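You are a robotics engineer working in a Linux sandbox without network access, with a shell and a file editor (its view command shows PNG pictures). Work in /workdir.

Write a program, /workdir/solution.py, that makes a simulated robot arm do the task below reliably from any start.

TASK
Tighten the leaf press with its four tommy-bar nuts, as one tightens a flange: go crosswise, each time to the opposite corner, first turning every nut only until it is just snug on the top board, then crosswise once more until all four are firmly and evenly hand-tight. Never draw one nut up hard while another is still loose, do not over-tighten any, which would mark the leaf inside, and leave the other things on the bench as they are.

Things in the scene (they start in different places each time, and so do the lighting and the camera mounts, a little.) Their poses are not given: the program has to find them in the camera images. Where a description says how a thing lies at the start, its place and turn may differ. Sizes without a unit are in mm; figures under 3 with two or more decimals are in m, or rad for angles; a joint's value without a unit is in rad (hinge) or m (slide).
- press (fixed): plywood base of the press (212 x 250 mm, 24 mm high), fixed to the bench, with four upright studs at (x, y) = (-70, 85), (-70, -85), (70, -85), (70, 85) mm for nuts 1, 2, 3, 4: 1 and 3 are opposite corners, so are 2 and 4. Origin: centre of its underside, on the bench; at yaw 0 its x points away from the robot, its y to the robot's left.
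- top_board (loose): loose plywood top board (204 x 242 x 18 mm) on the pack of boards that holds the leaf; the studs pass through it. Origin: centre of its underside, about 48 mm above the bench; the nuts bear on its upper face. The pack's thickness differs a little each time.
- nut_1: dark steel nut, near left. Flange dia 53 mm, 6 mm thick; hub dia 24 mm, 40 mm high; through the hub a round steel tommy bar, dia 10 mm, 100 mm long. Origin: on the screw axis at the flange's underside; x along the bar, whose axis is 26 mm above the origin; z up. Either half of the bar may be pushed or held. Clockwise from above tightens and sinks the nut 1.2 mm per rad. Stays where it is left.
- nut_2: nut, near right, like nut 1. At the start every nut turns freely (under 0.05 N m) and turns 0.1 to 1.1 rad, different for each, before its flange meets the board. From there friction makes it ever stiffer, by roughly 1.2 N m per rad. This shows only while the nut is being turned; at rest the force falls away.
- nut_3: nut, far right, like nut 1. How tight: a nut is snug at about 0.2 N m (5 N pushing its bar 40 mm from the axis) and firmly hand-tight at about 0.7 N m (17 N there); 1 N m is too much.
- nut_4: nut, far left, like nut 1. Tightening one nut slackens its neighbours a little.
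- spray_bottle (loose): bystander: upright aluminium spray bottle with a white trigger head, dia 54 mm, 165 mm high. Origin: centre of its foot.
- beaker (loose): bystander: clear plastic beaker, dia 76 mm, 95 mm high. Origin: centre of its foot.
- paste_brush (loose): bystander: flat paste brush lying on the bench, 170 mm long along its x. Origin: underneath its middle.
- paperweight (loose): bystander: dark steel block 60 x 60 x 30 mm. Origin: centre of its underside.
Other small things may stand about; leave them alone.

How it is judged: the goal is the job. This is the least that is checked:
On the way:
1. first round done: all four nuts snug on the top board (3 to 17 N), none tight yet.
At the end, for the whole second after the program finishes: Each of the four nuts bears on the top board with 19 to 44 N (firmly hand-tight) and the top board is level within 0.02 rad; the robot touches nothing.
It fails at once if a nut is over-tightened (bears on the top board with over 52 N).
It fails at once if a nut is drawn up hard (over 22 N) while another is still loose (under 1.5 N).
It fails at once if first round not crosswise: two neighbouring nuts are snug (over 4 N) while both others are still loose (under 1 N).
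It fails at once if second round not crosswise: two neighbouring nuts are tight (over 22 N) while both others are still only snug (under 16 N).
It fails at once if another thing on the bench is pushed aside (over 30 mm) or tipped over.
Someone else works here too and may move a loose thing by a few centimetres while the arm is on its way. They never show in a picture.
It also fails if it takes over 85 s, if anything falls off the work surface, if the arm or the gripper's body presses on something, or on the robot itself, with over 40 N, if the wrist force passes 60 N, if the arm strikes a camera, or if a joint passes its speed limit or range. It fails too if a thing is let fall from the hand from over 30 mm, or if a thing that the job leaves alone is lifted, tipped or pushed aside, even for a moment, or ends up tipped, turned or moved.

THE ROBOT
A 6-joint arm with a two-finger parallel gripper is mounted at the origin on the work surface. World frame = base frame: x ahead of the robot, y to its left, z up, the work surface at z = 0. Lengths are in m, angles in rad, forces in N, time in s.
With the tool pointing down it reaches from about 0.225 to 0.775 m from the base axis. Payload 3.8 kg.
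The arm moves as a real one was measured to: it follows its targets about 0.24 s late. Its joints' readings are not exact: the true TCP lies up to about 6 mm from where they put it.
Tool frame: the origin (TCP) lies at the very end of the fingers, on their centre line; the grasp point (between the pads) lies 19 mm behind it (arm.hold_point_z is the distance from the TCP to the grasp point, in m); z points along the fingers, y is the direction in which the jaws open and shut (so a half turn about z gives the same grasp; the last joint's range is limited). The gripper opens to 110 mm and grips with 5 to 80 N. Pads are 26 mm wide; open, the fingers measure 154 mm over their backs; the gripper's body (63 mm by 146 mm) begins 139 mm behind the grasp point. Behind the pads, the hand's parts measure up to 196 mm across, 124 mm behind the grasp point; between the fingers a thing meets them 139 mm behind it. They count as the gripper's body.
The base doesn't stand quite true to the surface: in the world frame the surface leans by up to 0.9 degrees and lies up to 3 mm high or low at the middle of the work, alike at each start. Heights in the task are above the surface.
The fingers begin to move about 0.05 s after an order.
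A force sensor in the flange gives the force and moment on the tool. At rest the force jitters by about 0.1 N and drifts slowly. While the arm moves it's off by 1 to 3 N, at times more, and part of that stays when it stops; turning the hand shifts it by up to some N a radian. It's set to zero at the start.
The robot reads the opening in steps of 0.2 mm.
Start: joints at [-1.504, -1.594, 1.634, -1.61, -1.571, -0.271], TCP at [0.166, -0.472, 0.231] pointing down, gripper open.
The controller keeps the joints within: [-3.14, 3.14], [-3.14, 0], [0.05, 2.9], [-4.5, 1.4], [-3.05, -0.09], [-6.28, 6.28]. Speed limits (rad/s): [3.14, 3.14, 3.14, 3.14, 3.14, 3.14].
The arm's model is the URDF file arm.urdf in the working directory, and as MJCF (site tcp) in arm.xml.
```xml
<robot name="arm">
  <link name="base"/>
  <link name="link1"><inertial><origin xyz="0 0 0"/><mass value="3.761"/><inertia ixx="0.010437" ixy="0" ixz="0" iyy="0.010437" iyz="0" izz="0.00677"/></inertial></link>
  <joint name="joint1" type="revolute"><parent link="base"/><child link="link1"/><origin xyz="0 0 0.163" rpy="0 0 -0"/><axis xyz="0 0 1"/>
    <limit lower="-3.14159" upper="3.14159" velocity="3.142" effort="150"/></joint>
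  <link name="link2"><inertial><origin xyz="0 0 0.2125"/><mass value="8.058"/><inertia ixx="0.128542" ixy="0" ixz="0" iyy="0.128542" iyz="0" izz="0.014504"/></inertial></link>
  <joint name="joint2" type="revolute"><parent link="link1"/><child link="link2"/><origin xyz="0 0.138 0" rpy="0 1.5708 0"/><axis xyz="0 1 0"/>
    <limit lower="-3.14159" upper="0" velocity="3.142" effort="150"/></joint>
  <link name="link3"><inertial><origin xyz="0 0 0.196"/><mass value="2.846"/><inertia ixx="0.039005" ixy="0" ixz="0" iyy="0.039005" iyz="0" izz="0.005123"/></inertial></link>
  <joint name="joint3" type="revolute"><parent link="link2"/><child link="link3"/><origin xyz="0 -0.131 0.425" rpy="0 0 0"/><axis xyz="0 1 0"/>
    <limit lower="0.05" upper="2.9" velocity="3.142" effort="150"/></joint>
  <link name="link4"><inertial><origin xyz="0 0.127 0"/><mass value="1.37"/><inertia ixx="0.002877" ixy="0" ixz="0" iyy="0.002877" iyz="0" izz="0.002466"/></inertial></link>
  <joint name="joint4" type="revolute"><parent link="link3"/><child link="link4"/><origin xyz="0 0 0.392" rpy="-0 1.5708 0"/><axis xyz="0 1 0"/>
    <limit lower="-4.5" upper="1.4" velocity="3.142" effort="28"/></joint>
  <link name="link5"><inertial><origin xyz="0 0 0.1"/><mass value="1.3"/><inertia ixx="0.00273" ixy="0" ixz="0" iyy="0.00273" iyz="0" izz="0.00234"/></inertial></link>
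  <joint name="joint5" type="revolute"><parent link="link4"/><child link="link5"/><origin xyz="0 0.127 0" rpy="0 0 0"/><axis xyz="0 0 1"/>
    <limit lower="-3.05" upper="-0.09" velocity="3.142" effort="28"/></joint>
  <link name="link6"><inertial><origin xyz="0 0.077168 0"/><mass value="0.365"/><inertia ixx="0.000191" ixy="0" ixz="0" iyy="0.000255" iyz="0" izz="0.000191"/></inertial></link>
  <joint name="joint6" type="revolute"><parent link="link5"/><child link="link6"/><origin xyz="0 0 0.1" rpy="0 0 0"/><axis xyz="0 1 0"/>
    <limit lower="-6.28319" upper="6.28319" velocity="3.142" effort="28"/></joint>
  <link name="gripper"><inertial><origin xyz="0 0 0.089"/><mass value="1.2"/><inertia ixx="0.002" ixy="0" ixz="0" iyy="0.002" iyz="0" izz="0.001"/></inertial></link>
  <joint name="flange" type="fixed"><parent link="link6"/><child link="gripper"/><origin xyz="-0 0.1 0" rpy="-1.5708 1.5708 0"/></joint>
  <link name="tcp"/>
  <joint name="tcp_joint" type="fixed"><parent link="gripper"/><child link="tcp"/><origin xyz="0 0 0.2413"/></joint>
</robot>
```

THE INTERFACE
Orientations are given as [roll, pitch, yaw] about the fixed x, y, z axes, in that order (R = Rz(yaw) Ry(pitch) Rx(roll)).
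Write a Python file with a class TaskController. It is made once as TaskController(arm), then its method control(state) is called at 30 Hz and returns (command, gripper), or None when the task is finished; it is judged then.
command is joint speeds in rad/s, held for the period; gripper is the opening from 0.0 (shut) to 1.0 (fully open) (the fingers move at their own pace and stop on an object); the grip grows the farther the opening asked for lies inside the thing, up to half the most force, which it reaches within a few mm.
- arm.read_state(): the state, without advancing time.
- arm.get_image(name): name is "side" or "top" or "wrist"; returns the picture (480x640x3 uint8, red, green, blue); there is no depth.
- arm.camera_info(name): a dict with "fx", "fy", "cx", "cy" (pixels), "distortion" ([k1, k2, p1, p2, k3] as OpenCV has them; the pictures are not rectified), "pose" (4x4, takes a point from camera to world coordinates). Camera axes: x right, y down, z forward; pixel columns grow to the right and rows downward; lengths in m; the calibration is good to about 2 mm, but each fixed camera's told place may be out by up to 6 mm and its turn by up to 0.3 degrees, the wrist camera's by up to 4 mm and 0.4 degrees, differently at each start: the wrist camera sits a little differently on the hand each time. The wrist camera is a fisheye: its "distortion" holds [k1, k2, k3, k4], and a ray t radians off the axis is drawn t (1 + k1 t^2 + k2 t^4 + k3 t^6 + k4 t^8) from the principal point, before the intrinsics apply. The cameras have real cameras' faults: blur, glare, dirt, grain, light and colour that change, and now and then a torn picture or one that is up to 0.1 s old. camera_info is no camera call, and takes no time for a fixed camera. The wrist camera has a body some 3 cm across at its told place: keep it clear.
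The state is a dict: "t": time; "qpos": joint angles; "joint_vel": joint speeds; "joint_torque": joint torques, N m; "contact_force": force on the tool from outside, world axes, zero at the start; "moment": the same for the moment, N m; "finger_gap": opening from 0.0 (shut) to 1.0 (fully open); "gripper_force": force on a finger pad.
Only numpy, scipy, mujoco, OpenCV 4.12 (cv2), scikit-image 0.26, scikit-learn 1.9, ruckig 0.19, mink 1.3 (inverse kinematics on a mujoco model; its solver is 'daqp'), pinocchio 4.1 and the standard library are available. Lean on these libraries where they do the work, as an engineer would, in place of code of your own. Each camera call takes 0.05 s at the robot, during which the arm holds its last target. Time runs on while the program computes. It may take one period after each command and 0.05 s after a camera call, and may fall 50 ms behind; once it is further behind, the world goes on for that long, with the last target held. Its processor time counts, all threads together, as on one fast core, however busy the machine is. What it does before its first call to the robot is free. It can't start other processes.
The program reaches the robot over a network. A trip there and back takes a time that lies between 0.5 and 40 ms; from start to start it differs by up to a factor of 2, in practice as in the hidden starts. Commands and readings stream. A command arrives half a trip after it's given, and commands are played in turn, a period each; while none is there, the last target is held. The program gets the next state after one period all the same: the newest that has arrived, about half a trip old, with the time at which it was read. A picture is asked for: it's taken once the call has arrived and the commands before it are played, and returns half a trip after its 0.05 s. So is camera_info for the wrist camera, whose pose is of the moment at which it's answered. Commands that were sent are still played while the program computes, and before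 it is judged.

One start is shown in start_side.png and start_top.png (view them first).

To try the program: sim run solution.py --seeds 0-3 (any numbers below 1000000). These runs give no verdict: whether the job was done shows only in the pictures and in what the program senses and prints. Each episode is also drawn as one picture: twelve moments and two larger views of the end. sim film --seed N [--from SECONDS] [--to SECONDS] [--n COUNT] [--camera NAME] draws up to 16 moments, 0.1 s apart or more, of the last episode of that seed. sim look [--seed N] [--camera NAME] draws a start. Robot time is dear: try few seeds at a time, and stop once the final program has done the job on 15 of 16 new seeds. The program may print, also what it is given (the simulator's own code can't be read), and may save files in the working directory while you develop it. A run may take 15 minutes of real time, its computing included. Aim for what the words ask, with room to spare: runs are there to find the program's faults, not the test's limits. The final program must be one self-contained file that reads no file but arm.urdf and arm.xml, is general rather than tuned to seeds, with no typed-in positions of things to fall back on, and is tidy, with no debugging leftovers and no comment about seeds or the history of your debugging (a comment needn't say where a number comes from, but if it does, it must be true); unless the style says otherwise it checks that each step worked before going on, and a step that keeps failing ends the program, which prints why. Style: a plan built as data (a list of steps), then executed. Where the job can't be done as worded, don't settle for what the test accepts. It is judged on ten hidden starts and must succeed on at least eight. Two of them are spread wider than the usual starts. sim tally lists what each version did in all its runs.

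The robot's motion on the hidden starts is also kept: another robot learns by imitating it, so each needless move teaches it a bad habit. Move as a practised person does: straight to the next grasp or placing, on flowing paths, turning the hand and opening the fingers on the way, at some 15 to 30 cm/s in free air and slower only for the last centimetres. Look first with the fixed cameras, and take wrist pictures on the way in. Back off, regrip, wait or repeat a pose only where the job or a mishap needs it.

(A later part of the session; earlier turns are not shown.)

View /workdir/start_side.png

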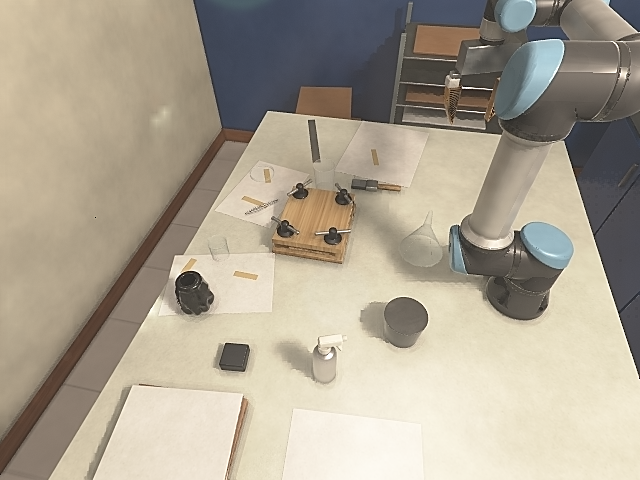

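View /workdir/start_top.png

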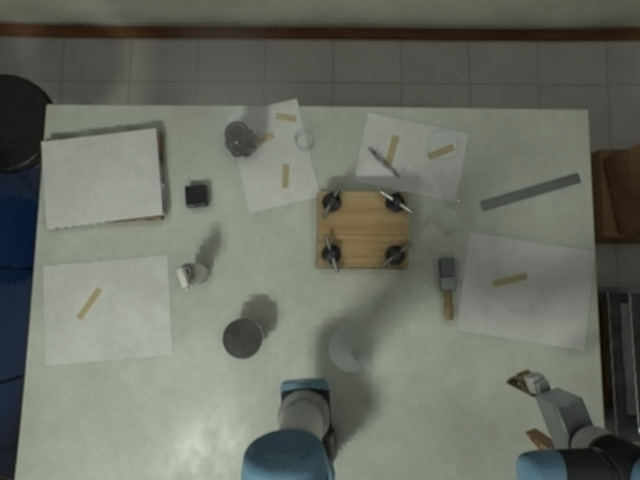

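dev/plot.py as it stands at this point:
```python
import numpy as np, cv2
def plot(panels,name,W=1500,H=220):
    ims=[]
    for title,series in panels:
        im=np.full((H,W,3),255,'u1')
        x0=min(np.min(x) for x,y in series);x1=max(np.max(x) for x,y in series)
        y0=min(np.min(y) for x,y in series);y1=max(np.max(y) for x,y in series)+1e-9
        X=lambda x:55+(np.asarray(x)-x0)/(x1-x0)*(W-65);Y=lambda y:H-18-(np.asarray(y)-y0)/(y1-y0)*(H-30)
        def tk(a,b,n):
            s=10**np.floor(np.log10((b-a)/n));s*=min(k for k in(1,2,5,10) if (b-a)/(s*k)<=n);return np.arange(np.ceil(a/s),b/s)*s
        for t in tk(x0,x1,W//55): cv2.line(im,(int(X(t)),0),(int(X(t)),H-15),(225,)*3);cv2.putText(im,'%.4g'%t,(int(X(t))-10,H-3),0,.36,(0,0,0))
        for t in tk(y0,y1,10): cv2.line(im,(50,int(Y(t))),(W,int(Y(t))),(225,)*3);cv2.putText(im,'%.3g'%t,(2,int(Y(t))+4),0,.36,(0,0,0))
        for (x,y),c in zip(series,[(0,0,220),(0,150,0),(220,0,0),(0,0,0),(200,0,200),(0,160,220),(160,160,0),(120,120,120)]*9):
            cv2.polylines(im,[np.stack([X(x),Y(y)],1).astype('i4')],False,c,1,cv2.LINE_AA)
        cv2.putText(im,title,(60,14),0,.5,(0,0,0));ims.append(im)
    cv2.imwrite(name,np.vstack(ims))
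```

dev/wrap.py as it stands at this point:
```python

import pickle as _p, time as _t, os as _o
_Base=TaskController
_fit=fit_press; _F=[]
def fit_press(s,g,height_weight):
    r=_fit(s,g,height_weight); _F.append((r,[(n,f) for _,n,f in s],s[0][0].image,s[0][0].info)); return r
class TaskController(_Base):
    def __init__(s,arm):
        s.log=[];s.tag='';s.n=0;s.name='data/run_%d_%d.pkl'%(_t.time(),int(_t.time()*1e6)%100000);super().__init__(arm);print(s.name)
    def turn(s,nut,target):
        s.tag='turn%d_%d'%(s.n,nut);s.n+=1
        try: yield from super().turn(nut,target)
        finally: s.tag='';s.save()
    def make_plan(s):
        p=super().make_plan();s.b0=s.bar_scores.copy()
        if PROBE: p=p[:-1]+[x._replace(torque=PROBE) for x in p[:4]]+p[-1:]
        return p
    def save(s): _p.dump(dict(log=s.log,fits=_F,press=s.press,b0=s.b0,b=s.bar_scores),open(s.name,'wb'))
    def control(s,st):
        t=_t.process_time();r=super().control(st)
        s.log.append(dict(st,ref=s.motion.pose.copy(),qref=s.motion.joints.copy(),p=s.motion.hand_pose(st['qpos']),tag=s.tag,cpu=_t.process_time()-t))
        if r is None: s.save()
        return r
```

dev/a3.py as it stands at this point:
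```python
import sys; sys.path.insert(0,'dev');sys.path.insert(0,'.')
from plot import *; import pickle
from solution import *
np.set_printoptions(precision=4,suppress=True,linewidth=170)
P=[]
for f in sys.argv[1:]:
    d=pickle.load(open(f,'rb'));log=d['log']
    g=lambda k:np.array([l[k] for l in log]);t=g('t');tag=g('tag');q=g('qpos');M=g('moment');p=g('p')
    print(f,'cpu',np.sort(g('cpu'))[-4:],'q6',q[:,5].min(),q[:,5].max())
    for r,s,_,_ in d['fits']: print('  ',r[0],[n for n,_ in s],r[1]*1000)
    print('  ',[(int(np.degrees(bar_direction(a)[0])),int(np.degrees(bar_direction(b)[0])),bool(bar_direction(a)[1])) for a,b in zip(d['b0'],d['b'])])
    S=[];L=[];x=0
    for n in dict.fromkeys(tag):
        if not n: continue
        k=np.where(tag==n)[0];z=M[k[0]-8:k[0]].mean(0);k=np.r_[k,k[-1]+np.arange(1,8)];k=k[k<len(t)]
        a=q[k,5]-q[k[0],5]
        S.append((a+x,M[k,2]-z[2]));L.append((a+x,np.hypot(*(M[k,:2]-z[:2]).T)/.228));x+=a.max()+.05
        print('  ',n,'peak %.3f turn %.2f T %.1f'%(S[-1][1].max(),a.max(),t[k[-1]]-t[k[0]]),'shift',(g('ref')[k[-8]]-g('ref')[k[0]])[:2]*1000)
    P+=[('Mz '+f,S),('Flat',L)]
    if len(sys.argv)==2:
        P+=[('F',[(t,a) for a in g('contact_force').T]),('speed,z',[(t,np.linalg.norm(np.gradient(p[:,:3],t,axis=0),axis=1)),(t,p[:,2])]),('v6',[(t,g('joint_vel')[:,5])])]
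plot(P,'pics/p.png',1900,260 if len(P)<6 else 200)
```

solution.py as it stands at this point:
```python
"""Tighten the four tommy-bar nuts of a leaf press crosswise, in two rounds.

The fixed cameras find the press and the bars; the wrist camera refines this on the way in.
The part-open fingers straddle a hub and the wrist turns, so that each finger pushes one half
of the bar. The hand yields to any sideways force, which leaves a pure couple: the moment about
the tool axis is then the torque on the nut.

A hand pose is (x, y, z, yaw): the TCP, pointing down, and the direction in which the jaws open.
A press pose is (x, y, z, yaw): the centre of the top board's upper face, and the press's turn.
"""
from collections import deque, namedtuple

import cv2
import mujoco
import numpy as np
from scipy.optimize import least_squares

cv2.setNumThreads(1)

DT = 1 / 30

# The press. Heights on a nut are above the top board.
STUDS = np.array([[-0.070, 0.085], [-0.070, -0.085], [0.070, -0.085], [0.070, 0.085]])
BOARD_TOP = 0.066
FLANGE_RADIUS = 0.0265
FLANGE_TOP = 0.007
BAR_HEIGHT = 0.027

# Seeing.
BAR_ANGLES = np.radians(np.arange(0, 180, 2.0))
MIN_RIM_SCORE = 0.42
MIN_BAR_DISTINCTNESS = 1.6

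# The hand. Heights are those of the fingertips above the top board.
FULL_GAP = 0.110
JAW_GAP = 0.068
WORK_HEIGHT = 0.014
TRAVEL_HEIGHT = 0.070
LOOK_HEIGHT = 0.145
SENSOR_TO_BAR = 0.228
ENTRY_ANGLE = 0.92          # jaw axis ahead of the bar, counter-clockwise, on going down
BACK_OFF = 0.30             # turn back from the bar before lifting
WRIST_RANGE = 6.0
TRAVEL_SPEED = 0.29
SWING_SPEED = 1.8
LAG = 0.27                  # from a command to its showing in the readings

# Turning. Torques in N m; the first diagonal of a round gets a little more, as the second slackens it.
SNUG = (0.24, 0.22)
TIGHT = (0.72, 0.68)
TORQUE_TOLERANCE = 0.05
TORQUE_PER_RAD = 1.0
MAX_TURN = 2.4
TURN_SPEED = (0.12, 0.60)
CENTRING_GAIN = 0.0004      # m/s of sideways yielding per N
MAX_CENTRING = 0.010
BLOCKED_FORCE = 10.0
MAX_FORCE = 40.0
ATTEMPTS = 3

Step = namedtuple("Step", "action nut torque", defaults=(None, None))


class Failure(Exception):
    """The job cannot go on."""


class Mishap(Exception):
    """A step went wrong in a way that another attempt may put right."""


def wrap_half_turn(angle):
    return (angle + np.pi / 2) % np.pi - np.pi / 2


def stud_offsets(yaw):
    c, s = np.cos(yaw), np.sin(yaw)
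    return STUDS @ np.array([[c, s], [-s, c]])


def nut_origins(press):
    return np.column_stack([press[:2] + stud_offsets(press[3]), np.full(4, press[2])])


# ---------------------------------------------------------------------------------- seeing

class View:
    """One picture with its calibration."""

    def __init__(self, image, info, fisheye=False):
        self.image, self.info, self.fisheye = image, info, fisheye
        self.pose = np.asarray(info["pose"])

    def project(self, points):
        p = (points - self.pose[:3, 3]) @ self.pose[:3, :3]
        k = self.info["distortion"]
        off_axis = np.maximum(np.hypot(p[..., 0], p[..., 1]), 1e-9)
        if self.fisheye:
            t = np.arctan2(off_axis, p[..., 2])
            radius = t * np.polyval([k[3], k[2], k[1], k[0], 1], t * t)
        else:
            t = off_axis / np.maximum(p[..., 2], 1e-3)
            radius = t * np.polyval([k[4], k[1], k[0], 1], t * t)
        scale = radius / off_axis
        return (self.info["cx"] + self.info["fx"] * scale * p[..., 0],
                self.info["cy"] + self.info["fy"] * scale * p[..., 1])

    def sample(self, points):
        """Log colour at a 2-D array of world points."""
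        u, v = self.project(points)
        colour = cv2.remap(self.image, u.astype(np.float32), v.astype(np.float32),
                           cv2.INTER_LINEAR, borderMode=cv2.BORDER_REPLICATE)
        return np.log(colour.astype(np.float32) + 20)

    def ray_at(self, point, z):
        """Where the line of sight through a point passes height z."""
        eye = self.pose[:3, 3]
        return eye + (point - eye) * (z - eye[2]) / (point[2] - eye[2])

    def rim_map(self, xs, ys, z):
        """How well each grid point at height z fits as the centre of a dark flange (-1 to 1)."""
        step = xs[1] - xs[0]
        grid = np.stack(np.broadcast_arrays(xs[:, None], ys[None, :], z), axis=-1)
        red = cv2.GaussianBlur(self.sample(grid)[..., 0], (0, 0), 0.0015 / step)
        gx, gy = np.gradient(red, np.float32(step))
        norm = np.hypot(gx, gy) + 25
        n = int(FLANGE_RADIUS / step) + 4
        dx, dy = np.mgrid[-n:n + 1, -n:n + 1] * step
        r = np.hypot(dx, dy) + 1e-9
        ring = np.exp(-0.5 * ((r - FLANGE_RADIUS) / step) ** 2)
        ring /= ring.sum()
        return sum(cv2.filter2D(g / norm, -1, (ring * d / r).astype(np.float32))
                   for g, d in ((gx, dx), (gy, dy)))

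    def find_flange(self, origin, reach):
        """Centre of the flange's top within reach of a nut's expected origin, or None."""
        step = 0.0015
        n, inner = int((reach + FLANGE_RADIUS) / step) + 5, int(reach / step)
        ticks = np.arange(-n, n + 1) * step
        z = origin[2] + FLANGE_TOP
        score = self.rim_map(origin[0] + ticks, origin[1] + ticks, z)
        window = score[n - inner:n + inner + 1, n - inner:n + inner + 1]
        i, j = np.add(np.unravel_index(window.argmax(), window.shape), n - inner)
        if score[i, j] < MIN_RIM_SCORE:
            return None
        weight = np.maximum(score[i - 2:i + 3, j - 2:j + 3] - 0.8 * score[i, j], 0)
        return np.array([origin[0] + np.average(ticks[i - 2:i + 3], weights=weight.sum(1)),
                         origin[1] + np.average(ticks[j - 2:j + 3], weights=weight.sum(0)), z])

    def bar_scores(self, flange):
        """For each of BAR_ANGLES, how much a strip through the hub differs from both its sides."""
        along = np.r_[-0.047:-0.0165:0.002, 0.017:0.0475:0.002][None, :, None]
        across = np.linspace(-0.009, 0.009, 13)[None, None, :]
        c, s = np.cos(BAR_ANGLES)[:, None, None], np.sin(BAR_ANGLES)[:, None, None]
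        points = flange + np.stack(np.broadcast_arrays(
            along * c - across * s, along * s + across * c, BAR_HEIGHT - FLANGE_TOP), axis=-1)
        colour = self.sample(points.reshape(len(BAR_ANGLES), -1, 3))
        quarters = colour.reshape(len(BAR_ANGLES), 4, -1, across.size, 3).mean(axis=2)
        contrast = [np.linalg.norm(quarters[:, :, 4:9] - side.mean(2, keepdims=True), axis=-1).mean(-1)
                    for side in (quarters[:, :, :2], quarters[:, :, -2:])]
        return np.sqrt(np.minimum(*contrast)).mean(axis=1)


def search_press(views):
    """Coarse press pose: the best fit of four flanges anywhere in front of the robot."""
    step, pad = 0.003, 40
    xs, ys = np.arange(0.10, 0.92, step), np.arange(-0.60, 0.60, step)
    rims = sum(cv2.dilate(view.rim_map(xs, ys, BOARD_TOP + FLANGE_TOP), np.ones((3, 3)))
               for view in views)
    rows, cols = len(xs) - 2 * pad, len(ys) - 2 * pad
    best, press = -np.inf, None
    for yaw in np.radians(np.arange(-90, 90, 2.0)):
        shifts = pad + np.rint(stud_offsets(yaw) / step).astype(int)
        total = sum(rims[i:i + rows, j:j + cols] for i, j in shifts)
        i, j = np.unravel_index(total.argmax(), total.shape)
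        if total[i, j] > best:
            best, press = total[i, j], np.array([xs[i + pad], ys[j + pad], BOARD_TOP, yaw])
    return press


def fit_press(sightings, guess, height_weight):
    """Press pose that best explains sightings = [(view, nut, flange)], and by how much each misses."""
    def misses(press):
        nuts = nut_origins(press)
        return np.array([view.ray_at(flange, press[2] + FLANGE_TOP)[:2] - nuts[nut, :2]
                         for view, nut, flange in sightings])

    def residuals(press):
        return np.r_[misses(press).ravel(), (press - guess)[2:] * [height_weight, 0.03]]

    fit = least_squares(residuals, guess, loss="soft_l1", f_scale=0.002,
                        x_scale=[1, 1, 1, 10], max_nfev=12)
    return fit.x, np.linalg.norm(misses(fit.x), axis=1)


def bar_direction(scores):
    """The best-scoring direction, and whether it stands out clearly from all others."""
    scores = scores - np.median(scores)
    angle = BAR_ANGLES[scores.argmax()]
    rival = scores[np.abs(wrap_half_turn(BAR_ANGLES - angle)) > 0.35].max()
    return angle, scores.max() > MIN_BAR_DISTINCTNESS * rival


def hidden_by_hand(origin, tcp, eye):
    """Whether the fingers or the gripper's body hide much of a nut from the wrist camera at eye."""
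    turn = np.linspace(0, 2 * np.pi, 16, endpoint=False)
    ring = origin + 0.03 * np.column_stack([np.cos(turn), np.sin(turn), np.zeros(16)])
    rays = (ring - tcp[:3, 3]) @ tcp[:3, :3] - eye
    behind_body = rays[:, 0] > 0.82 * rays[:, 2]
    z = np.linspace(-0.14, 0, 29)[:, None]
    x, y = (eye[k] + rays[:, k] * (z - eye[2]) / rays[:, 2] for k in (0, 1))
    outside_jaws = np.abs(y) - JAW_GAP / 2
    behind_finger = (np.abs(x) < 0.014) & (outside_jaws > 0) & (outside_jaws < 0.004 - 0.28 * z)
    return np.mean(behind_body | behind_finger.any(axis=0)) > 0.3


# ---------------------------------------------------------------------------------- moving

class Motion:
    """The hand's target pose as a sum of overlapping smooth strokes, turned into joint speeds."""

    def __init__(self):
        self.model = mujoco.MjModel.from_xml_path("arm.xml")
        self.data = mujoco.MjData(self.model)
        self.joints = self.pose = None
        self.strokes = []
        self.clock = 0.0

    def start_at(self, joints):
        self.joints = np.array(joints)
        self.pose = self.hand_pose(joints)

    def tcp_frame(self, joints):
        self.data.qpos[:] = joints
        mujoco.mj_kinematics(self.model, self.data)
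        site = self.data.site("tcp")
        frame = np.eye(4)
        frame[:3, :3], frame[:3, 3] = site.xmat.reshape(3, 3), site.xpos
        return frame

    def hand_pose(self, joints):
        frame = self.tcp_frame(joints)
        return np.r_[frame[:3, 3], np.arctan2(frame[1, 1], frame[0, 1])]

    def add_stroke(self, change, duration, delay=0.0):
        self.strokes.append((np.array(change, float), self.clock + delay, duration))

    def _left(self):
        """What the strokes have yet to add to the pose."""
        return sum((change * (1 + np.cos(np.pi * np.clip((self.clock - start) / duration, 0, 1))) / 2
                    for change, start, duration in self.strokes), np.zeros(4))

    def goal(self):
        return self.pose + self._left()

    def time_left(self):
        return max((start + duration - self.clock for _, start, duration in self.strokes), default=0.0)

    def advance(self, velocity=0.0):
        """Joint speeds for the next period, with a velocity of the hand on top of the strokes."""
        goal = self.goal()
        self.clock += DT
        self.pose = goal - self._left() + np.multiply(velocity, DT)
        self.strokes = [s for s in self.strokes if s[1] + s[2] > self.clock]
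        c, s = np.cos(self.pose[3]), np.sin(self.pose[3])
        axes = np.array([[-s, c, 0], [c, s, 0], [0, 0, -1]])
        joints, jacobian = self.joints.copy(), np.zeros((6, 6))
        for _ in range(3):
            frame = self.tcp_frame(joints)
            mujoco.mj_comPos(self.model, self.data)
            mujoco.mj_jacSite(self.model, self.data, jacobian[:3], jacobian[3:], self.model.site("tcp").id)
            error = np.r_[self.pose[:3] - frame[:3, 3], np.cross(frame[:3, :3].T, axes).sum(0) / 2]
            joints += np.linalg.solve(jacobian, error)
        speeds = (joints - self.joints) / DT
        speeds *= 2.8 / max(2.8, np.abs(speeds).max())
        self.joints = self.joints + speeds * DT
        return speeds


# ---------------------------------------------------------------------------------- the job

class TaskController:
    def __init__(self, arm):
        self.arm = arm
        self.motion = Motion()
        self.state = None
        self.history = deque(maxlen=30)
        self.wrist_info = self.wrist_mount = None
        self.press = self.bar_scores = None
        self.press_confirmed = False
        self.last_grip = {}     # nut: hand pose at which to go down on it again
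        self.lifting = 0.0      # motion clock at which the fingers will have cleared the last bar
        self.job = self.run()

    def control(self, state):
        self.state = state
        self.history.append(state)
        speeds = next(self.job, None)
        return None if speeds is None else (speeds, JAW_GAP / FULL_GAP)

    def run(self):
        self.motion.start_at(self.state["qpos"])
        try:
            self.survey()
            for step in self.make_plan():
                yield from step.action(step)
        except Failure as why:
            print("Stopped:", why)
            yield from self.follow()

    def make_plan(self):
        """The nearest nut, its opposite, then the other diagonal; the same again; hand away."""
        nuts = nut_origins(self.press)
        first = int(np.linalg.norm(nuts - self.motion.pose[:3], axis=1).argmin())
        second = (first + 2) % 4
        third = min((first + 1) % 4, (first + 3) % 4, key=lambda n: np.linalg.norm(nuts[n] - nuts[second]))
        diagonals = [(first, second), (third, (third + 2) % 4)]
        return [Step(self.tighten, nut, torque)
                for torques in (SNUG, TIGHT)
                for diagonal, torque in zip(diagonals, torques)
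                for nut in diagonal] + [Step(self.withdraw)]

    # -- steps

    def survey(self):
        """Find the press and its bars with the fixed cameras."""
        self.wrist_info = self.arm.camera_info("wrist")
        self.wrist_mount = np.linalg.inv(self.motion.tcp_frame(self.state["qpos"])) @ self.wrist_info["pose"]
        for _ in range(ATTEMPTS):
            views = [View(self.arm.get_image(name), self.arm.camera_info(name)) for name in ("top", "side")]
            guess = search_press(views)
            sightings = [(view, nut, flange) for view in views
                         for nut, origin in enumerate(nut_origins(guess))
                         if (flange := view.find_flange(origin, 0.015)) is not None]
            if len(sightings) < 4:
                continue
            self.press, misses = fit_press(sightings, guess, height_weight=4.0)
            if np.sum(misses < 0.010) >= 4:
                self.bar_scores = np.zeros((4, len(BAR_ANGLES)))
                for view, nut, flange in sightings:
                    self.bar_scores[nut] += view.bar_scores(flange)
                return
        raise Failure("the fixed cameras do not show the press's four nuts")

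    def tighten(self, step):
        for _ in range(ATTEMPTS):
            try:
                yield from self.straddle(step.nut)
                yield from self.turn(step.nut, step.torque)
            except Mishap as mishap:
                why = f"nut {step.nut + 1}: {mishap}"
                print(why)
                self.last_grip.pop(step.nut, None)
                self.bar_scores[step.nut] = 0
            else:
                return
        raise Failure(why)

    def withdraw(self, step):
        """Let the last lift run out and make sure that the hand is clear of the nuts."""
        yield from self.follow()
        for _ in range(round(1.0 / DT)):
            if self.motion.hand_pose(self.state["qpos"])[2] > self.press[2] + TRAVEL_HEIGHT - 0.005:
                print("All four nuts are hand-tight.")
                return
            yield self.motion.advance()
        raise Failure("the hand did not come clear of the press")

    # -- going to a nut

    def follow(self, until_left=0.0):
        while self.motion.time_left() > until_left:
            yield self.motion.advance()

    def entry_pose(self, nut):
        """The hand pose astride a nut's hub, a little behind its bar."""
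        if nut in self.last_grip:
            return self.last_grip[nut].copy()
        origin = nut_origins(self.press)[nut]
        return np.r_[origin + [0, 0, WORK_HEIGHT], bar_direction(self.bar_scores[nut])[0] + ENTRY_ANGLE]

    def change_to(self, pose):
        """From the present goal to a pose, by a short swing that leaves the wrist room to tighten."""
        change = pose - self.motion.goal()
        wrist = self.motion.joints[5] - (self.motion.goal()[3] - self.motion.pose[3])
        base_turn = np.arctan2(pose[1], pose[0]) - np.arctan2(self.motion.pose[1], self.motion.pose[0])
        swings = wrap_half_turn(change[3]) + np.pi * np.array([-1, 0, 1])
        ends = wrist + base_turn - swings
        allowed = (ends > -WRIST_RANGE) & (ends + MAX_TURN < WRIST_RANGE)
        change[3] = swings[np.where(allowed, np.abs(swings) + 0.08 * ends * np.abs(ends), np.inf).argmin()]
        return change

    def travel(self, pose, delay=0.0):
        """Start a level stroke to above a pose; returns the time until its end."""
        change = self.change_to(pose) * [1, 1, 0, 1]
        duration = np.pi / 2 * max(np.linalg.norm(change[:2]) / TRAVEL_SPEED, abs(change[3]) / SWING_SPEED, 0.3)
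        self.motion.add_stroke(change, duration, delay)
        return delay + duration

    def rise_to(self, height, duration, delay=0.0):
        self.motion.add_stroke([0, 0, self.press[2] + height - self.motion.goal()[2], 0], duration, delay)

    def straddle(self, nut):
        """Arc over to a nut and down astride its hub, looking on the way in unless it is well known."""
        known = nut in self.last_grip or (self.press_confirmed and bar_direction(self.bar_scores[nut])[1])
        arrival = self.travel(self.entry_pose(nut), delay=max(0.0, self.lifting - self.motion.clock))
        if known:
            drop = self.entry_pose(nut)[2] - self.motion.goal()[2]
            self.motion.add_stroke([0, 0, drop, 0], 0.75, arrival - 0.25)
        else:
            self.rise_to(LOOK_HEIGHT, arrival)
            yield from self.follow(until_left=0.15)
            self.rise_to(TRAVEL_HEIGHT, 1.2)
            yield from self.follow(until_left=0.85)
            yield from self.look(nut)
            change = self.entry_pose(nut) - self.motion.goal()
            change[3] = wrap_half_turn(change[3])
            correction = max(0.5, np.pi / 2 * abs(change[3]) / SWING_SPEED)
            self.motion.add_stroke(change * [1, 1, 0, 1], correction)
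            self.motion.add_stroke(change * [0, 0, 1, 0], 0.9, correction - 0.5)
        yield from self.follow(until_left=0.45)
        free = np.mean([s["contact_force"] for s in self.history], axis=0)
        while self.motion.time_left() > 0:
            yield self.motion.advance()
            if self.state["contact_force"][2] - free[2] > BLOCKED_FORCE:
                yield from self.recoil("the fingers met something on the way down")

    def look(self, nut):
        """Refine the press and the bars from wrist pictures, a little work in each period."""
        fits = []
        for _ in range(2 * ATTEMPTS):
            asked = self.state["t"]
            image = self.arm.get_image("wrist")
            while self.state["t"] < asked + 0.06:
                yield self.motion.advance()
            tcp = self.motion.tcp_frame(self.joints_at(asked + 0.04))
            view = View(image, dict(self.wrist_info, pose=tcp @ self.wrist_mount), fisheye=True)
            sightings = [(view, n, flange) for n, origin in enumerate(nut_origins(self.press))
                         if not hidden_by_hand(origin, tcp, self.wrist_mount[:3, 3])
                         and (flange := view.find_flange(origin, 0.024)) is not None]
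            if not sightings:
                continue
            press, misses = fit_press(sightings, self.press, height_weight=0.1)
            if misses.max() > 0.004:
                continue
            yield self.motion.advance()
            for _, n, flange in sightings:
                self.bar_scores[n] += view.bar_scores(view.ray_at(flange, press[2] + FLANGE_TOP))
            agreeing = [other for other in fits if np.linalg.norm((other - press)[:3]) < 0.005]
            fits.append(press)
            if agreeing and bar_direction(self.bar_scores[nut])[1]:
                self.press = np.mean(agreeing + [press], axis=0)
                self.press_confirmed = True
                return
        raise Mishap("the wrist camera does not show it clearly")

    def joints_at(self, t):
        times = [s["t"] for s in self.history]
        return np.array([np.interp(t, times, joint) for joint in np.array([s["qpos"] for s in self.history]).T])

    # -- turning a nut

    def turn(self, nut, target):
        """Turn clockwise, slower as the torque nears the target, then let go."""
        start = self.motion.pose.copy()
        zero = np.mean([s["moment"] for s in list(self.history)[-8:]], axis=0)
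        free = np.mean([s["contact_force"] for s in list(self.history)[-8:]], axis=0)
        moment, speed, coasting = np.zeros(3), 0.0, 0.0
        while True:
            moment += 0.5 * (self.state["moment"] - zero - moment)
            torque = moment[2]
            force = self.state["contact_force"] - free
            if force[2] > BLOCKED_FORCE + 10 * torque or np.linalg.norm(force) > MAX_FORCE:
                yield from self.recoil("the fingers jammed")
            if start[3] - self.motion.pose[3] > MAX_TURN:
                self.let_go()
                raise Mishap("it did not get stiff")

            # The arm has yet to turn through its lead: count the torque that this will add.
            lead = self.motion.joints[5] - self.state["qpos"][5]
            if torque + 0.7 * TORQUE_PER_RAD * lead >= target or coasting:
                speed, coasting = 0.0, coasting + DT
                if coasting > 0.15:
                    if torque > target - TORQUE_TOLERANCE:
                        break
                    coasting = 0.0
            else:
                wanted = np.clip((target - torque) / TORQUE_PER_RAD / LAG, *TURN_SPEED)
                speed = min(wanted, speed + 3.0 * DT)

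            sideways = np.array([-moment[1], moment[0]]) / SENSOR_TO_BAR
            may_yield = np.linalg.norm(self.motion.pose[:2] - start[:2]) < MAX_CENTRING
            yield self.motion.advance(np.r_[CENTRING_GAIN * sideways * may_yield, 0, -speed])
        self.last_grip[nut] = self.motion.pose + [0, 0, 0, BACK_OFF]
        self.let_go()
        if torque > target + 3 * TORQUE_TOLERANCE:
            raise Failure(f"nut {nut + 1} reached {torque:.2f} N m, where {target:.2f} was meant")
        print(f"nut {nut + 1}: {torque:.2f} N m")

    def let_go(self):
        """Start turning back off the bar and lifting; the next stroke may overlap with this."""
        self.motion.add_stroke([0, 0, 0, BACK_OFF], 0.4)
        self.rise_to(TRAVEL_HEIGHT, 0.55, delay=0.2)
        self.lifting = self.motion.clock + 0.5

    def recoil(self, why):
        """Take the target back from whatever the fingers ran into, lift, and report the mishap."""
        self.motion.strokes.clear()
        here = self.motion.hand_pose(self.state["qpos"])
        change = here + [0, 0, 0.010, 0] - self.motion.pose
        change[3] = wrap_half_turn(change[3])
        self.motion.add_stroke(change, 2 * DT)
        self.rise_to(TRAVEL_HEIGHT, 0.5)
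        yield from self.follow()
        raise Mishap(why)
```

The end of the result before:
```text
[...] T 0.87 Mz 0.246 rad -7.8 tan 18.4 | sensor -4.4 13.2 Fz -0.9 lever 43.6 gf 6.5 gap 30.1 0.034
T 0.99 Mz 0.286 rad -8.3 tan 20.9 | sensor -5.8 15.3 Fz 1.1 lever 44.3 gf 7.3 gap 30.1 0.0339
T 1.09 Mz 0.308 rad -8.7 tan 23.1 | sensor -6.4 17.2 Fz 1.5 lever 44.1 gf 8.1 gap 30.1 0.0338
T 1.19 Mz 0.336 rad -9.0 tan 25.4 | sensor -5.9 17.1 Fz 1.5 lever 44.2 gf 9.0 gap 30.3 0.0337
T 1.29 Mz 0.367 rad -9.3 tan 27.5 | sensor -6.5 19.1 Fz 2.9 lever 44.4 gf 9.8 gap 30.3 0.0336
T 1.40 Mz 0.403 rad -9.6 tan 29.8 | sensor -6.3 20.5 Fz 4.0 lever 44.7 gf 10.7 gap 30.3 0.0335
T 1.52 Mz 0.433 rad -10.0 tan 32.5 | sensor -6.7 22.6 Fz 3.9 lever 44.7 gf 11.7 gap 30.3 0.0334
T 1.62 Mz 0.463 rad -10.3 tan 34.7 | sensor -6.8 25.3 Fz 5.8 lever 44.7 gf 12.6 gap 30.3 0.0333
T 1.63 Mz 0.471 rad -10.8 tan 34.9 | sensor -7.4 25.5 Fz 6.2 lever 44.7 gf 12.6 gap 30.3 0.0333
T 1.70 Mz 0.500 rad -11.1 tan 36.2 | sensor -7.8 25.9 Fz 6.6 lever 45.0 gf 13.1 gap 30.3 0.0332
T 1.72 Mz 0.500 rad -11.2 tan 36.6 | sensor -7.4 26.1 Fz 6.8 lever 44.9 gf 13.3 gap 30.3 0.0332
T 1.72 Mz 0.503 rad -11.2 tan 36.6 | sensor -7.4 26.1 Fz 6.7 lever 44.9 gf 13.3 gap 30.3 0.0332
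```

```bash
cd /workdir; python - <<'E'
s=open('solution.py').read()
def rep(a,b):
    global s
    assert s.count(a)==1,a
    s=s.replace(a,b)
def between(a,b,new):
    global s
    i=s.index(a); j=s.index(b,i) if b else len(s)
    s=s[:i]+new+s[j:]
between('The part-open fingers','A hand pose','''The part-open fingers go down on either side of one half of a bar, and the hand circles the stud,
pushing the bar's end with the flat of one pad. The lever is thus known, and the push is read
from the wrist sensor's tilting moment, which is much steadier than its force.

''')
rep('FLANGE_TOP = 0.007\nBAR_HEIGHT = 0.027\n','RIM_HEIGHT = 0.005\nBAR_HEIGHT = 0.027\nBAR_REACH = 0.050\nBAR_RADIUS = 0.005\nSINK_PER_RAD = 0.0012\n')
s=s.replace('FLANGE_TOP','RIM_HEIGHT').replace("Centre of the flange's top within","Centre of the flange's rim within")
between('JAW_GAP = ','WRIST_RANGE','''JAW_GAP = 0.044
WORK_HEIGHT = 0.013
TRAVEL_HEIGHT = 0.070
LOOK_HEIGHT = 0.145
SENSOR_TO_BAR = 0.327       # from the point that the moment refers to, down to the bar
PAD_SLANT = 0.25            # of the pad to the bar, so that only the bar's end touches it
PAD_INSET = 0.006           # of the pad's middle from the bar's end
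STAND_OFF = 0.30            # angle by which the pad is behind the bar on going down and up
''')
between('# Turning.','Step =','''# Turning. Torques are in N m.
SNUG = 0.22
TIGHT = 0.70
TORQUE_TOLERANCE = 0.05
TORQUE_PER_RAD = 1.1
USUAL_TURN = 1.4            # over both rounds
MAX_TURN = 2.4
TURN_SPEED = (0.15, 0.60)
RUBBING_FORCE = 4.0
BLOCKED_FORCE = 10.0
MAX_FORCE = 35.0
ATTEMPTS = 3

''')
rep('def stud_offsets','''def heading(angle):
    return np.array([np.cos(angle), np.sin(angle)])


def stud_offsets''')
rep('''np.full(4, press[2])])
''','''np.full(4, press[2])])


def push_pose(origin, bar):
    """Hand pose at which a pad meets, pushing clockwise, the end of a bar that points along angle bar."""
    end = origin[:2] + BAR_REACH * heading(bar) + BAR_RADIUS * heading(bar + np.pi / 2)
    yaw = bar - PAD_SLANT - np.pi / 2
    tcp = end - PAD_INSET * heading(bar - PAD_SLANT) + JAW_GAP / 2 * heading(yaw)
    return np.r_[tcp, origin[2] + WORK_HEIGHT, yaw]
''')
rep('''        self.last_grip = {}     # nut: hand pose at which to go down on it again
''','''        self.bars = np.zeros(4)     # direction of the half of each bar that is pushed
        self.bar_known = np.zeros(4, bool)
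''')
rep("self.lifting = 0.0      #","self.lifting = 0.0          #")
between("        diagonals = ","    # -- steps",'''        order = (first, second, third, (third + 2) % 4)
        return [Step(self.tighten, nut, torque) for torque in (SNUG, TIGHT) for nut in order] + [Step(self.withdraw)]

''')
rep('''                    self.bar_scores[nut] += view.bar_scores(flange)
                return
''','''                    self.bar_scores[nut] += view.bar_scores(flange)
                for nut in range(4):
                    self.read_bar(nut)
                return
''')
rep('''    def tighten(self''','''    def read_bar(self, nut):
        """Take a bar's direction from its scores, choosing the half that will sweep over the board."""
        angle, self.bar_known[nut] = bar_direction(self.bar_scores[nut])
        inward = self.press[:2] - nut_origins(self.press)[nut, :2]
        middle = np.arctan2(inward[1], inward[0]) + USUAL_TURN / 2
        self.bars[nut] = middle + wrap_half_turn(angle - middle)

    def tighten(self''')
rep("self.straddle(step.nut)","self.approach(step.nut)")
rep("                self.last_grip.pop(step.nut, None)\n","                self.bar_known[step.nut] = False\n")
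between("    def entry_pose","    def joints_at",'''    def entry_pose(self, nut):
        return push_pose(nut_origins(self.press)[nut], self.bars[nut] + STAND_OFF)

    def travel(self, pose, either_finger=True, delay=0.0):
        """Start a level stroke to above a pose; returns the time until its end.

        The hand swings by little, but so that the last joint keeps room for the turn that follows.
        """
        motion = self.motion
        goal = motion.goal()
        change = (pose - goal) * [1, 1, 0, 1]
        period = np.pi if either_finger else 2 * np.pi
        swings = change[3] % period + period * np.arange(-2, 2)
        base_turn = np.arctan2(pose[1], pose[0]) - np.arctan2(motion.pose[1], motion.pose[0])
        wrist = motion.joints[5] + base_turn - (goal[3] - motion.pose[3]) - swings
        allowed = (wrist > -WRIST_RANGE) & (wrist + MAX_TURN < WRIST_RANGE)
        change[3] = swings[np.where(allowed, np.abs(swings) + 0.03 * wrist ** 2, np.inf).argmin()]
        duration = np.pi / 2 * max(np.linalg.norm(change[:2]) / TRAVEL_SPEED, abs(change[3]) / SWING_SPEED, 0.3)
        motion.add_stroke(change, duration, delay)
        return delay + duration

    def go_to_height(self, height, duration, delay=0.0):
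        self.motion.add_stroke([0, 0, self.press[2] + height - self.motion.goal()[2], 0], duration, delay)

    def approach(self, nut):
        """Arc over to a nut and down beside its bar, looking on the way in unless it is well known."""
        delay = max(0.0, self.lifting - self.motion.clock)
        if not (self.press_confirmed and self.bar_known[nut]):
            # Of the two ways to turn the hand, this one has the wrist camera above the nut.
            arrival = self.travel(self.entry_pose(nut), either_finger=False, delay=delay)
            self.go_to_height(LOOK_HEIGHT, max(arrival, 0.8))
            yield from self.follow(until_left=0.15)
            self.go_to_height(TRAVEL_HEIGHT, 1.2)
            yield from self.follow(until_left=0.85)
            yield from self.look(nut)
            delay = 0.0
        arrival = self.travel(self.entry_pose(nut), delay=delay)
        self.go_to_height(WORK_HEIGHT, 0.8, delay=arrival - 0.28)
        yield from self.follow(until_left=0.45)
        free = self.recent("contact_force")
        while self.motion.time_left() > 0:
            yield self.motion.advance()
            if self.state["contact_force"][2] - free[2] > BLOCKED_FORCE:
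                yield from self.recoil("the fingers met something on the way down")

    def look(self, nut):
        """Refine the press and the bars until two wrist pictures agree; the hand moves on meanwhile."""
        fits = []
        for _ in range(2 * ATTEMPTS):
            asked = self.state["t"]
            image = self.arm.get_image("wrist")
            while self.state["t"] < asked + 0.06:
                yield self.motion.advance()
            tcp = self.motion.tcp_frame(self.joints_at(asked + 0.02))
            view = View(image, dict(self.wrist_info, pose=tcp @ self.wrist_mount), fisheye=True)
            sightings = [(view, n, flange) for n, origin in enumerate(nut_origins(self.press))
                         if not hidden_by_hand(origin, tcp, self.wrist_mount[:3, 3])
                         and (flange := view.find_flange(origin, 0.024)) is not None]
            if not sightings:
                continue
            press, misses = fit_press(sightings, self.press, height_weight=0.1)
            if misses.max() > 0.004:
                continue
            yield self.motion.advance()
            for _, n, flange in sightings:
                if n == nut or not self.press_confirmed:
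                    self.bar_scores[n] += view.bar_scores(view.ray_at(flange, press[2] + RIM_HEIGHT))
                    self.read_bar(n)
            agreeing = [other for other in fits if np.linalg.norm((other - press)[:3]) < 0.005]
            fits.append(press)
            if agreeing and self.bar_known[nut]:
                # For the height, the wrist camera is about as good as what was known before.
                self.press += (np.mean(agreeing + [press], axis=0) - self.press) * [1, 1, 0.5, 1]
                self.press_confirmed = True
                return
        raise Mishap("the wrist camera does not show it clearly")

    def recent(self, reading):
        return np.mean([state[reading] for state in list(self.history)[-8:]], axis=0)

''')
between("    def turn(self","    def recoil",'''    def turn(self, nut, target):
        """Push the bar round clockwise, slower as the torque nears the target, then let go."""
        origin = nut_origins(self.press)[nut]
        start = angle = self.bars[nut] + STAND_OFF
        free_moment, free_force = self.recent("moment"), self.recent("contact_force")
        torque = peak = speed = coasting = 0.0
        while True:
            lead = self.motion.joints[5] - self.state["qpos"][5]     # turn ordered but not yet made
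            tilt = (self.state["moment"] - free_moment)[:2]
            torque += 0.6 * (tilt @ heading(angle + lead) * BAR_REACH / SENSOR_TO_BAR - torque)
            peak = max(peak, torque)
            force = self.state["contact_force"] - free_force
            if force[2] > BLOCKED_FORCE + 10 * torque or np.linalg.norm(force) > MAX_FORCE:
                yield from self.recoil("the fingers jammed")
            if start - angle > MAX_TURN or (not coasting and torque < peak - 0.15):
                self.let_go(origin, angle)
                raise Mishap("the pad missed the bar or slipped off it")

            if coasting or torque + 0.6 * TORQUE_PER_RAD * lead >= target:
                speed, coasting = 0.0, coasting + DT
                if coasting > 0.15:
                    if peak > target - TORQUE_TOLERANCE:
                        break
                    coasting = 0.0
            else:
                wanted = np.clip((target - torque) / TORQUE_PER_RAD / LAG, *TURN_SPEED)
                speed = min(wanted, speed + 3.0 * DT)

            velocity = (push_pose(origin, angle - speed * DT) - push_pose(origin, angle)) / DT
            velocity[2] = 0.003 if force[2] > RUBBING_FORCE else -SINK_PER_RAD * speed
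            angle -= speed * DT
            yield self.motion.advance(velocity)
        self.bars[nut] = angle
        self.let_go(origin, angle)
        if peak > target + 4 * TORQUE_TOLERANCE:
            raise Failure(f"nut {nut + 1} reached {peak:.2f} N m, where {target:.2f} was meant")
        print(f"nut {nut + 1}: {peak:.2f} N m")

    def let_go(self, origin, angle):
        """Start backing off the bar and lifting; the next stroke may overlap with this."""
        self.motion.add_stroke(push_pose(origin, angle + STAND_OFF) - push_pose(origin, angle), 0.4)
        self.go_to_height(TRAVEL_HEIGHT, 0.55, delay=0.15)
        self.lifting = self.motion.clock + 0.45

''')
s=s.replace('self.rise_to','self.go_to_height')
open('solution.py','w').write(s)
w=open('dev/wrap.py').read()
w=w.replace("s.tag='turn%d_%d'%(s.n,nut);s.n+=1","s.tag='turn%d_%d'%(s.n,nut);s.n+=1;s.c=nut_origins(s.press)[nut]").replace("s.log=[];","s.log=[];s.c=np.zeros(3);").replace("tag=s.tag,","tag=s.tag,c=s.c,")
open('dev/wrap.py','w').write(w)
E
cat > dev/a3.py <<'E'
import sys; sys.path.insert(0,'dev');sys.path.insert(0,'.')
from plot import *; import pickle
from solution import *
np.set_printoptions(precision=4,suppress=True,linewidth=170)
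P=[]
for f in sys.argv[1:]:
    d=pickle.load(open(f,'rb'));log=d['log']
    g=lambda k:np.array([l[k] for l in log]);t=g('t');tag=g('tag');q=g('qpos');M=g('moment');p=g('p');F=g('contact_force');C=g('c')
    print(f,'q6 %.1f %.1f'%(q[:,5].min(),q[:,5].max()))
    for r,s,_,_ in d['fits']: print('  ',r[0],[n for n,_ in s],(r[1]*1000).round(1))
    print('  ',[(int(np.degrees(bar_direction(a)[0])),int(np.degrees(bar_direction(b)[0])),bool(bar_direction(a)[1])) for a,b in zip(d['b0'],d['b'])])
    S=[];L=[];x=0
    for n in dict.fromkeys(tag):
        if not n: continue
        k=np.where(tag==n)[0];z=M[k[0]-7:k[0]+1].mean(0);F0=F[k[0]-7:k[0]+1].mean(0);c=C[k[0]];k=np.r_[k,k[-1]+np.arange(1,8)];k=k[k<len(t)]
        a=-np.unwrap(p[k,3]);a-=a[0];m=M[k]-z;fo=np.c_[-m[:,1],m[:,0]]/SENSOR_TO_BAR;r=p[k,:2]-c[:2]
        ya=p[k,3].copy()
        if heading(ya[0]+np.pi/2)@r[0]<0: ya+=np.pi
        bar=ya+np.pi/2+PAD_SLANT
        T=(m[:,:2]*heading(bar).T).sum(1)*BAR_REACH/SENSOR_TO_BAR;T2=m[:,2]+r[:,0]*fo[:,1]-r[:,1]*fo[:,0]
        i=T.argmax();fu=fo[i]@heading(ya[i]+np.pi/2);fn=-fo[i]@heading(ya[i])
        S.append((a+x,T));L.append((a+x,F[k,2]-F0[2]));x+=a.max()+.05
        print('  ',n,'peak %.3f alt %.3f turn %.2f touch %.2f T %.1f fn %.1f fu %.1f gf %.1f padx %.1f Fz %.1f..%.1f'%(T[i],T2[i],a.max(),a[np.argmax(g('gripper_force')[k]>.1)],t[k[-1]]-t[k[0]],fn,fu,2*log[k[i]]['gripper_force'],1000*(m[i,2]-fu*JAW_GAP/2)/fn,L[-1][1].min(),L[-1][1].max()))
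    P+=[('T '+f,S)]
    if len(sys.argv)==2:
        P+=[('Fz',L),('F',[(t,a) for a in F.T]),('speed,z',[(t,np.linalg.norm(np.gradient(p[:,:3],t,axis=0),axis=1)),(t,p[:,2])]),('v6',[(t,g('joint_vel')[:,5])])]
plot(P,'pics/p.png',1900,280 if len(P)<6 else 180)
E
cat > dev/mk <<'E'
(cat solution.py; echo "PROBE=$1"; cat dev/wrap.py) > dev/logged.py
E
sh dev/mk 0.88; sim run dev/logged.py --seeds 2; python dev/a3.py $(ls -t data/run* | head -1)
```

View /workdir/pics/p.png

```text
seed 2: ran (50.45 s, 0.13 s of it while the program computed)
  peaks (forces smoothed over 0.04 s; joint_speed as a share of its limit): {'wrist_N': 21.28, 'joint_speed': 0.62}
  printed:
    data/run_1799216371_70552.pkl
    nut 2: 0.21 N m
    nut 4: 0.20 N m
    nut 1: 0.20 N m
    nut 3: 0.19 N m
    nut 2: 0.71 N m
    nut 4: 0.67 N m
    nut 1: 0.67 N m
    nut 3: 0.73 N m
    nut 2: 0.93 N m
    nut 4: 0.89 N m
    nut 1: 0.92 N m
    nut 3: 0.94 N m
    All four nuts are hand-tight.
seed 2 drawn, picture: /workdir/pics/film_15_2.png
1 run
data/run_1799216371_70552.pkl q6 -2.9 4.1
   [ 0.5611 -0.0168  0.0636 -0.0505] [0, 1, 2, 3, 0, 1, 2, 3] [1.6 3.3 4.  2.2 4.7 4.  2.6 2.7]
   [ 0.5611 -0.0168  0.0616 -0.0503] [1, 2, 3] [0.7 0.8 0.6]
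   [ 0.5611 -0.0167  0.0614 -0.0506] [1, 2, 3] [0.8 1.1 0.7]
   [(18, 18, True), (122, 122, True), (59, 59, True), (152, 152, True)]
   turn0_1 peak 0.233 alt 0.201 turn 1.45 touch 0.37 T 3.0 fn 4.5 fu -1.3 gf 4.5 padx 11.3 Fz -1.8..3.1
   turn1_3 peak 0.217 alt 0.175 turn 1.45 touch 0.29 T 3.0 fn 3.8 fu -2.7 gf 4.0 padx 23.6 Fz -1.3..1.2
   turn2_0 peak 0.218 alt 0.216 turn 1.53 touch 0.33 T 3.1 fn 3.9 fu -2.5 gf 3.9 padx 32.2 Fz -1.0..2.6
   turn3_2 peak 0.218 alt 0.187 turn 1.54 touch 0.33 T 3.1 fn 4.3 fu -0.8 gf 4.5 padx 7.0 Fz -1.6..1.0
   turn4_1 peak 0.714 alt 0.705 turn 0.70 touch 0.25 T 1.7 fn 12.9 fu -7.1 gf 12.9 padx 28.1 Fz -1.3..5.1
   turn5_3 peak 0.680 alt 0.636 turn 0.74 touch 0.24 T 1.7 fn 12.3 fu -6.9 gf 12.9 padx 25.6 Fz -6.5..0.4
   turn6_0 peak 0.714 alt 0.669 turn 0.72 touch 0.25 T 1.7 fn 13.1 fu -6.5 gf 13.4 padx 23.5 Fz -5.2..0.8
   turn7_2 peak 0.763 alt 0.713 turn 0.71 touch 0.25 T 1.7 fn 15.1 fu -2.7 gf 15.1 padx 11.5 Fz -1.3..2.8
   turn8_1 peak 0.956 alt 0.991 turn 0.42 touch 0.21 T 1.2 fn 17.1 fu -10.4 gf 16.8 padx 32.9 Fz -0.4..9.8
   turn9_3 peak 0.913 alt 0.911 turn 0.45 touch 0.21 T 1.2 fn 16.1 fu -10.9 gf 16.9 padx 33.5 Fz -8.3..0.9
   turn10_0 peak 0.939 alt 0.928 turn 0.44 touch 0.21 T 1.2 fn 17.1 fu -9.0 gf 17.9 padx 27.4 Fz -8.6..0.4
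   turn11_2 peak 0.964 alt 0.932 turn 0.42 touch 0.19 T 1.2 fn 18.6 fu -5.2 gf 18.5 padx 17.1 Fz 0.0..4.5
```

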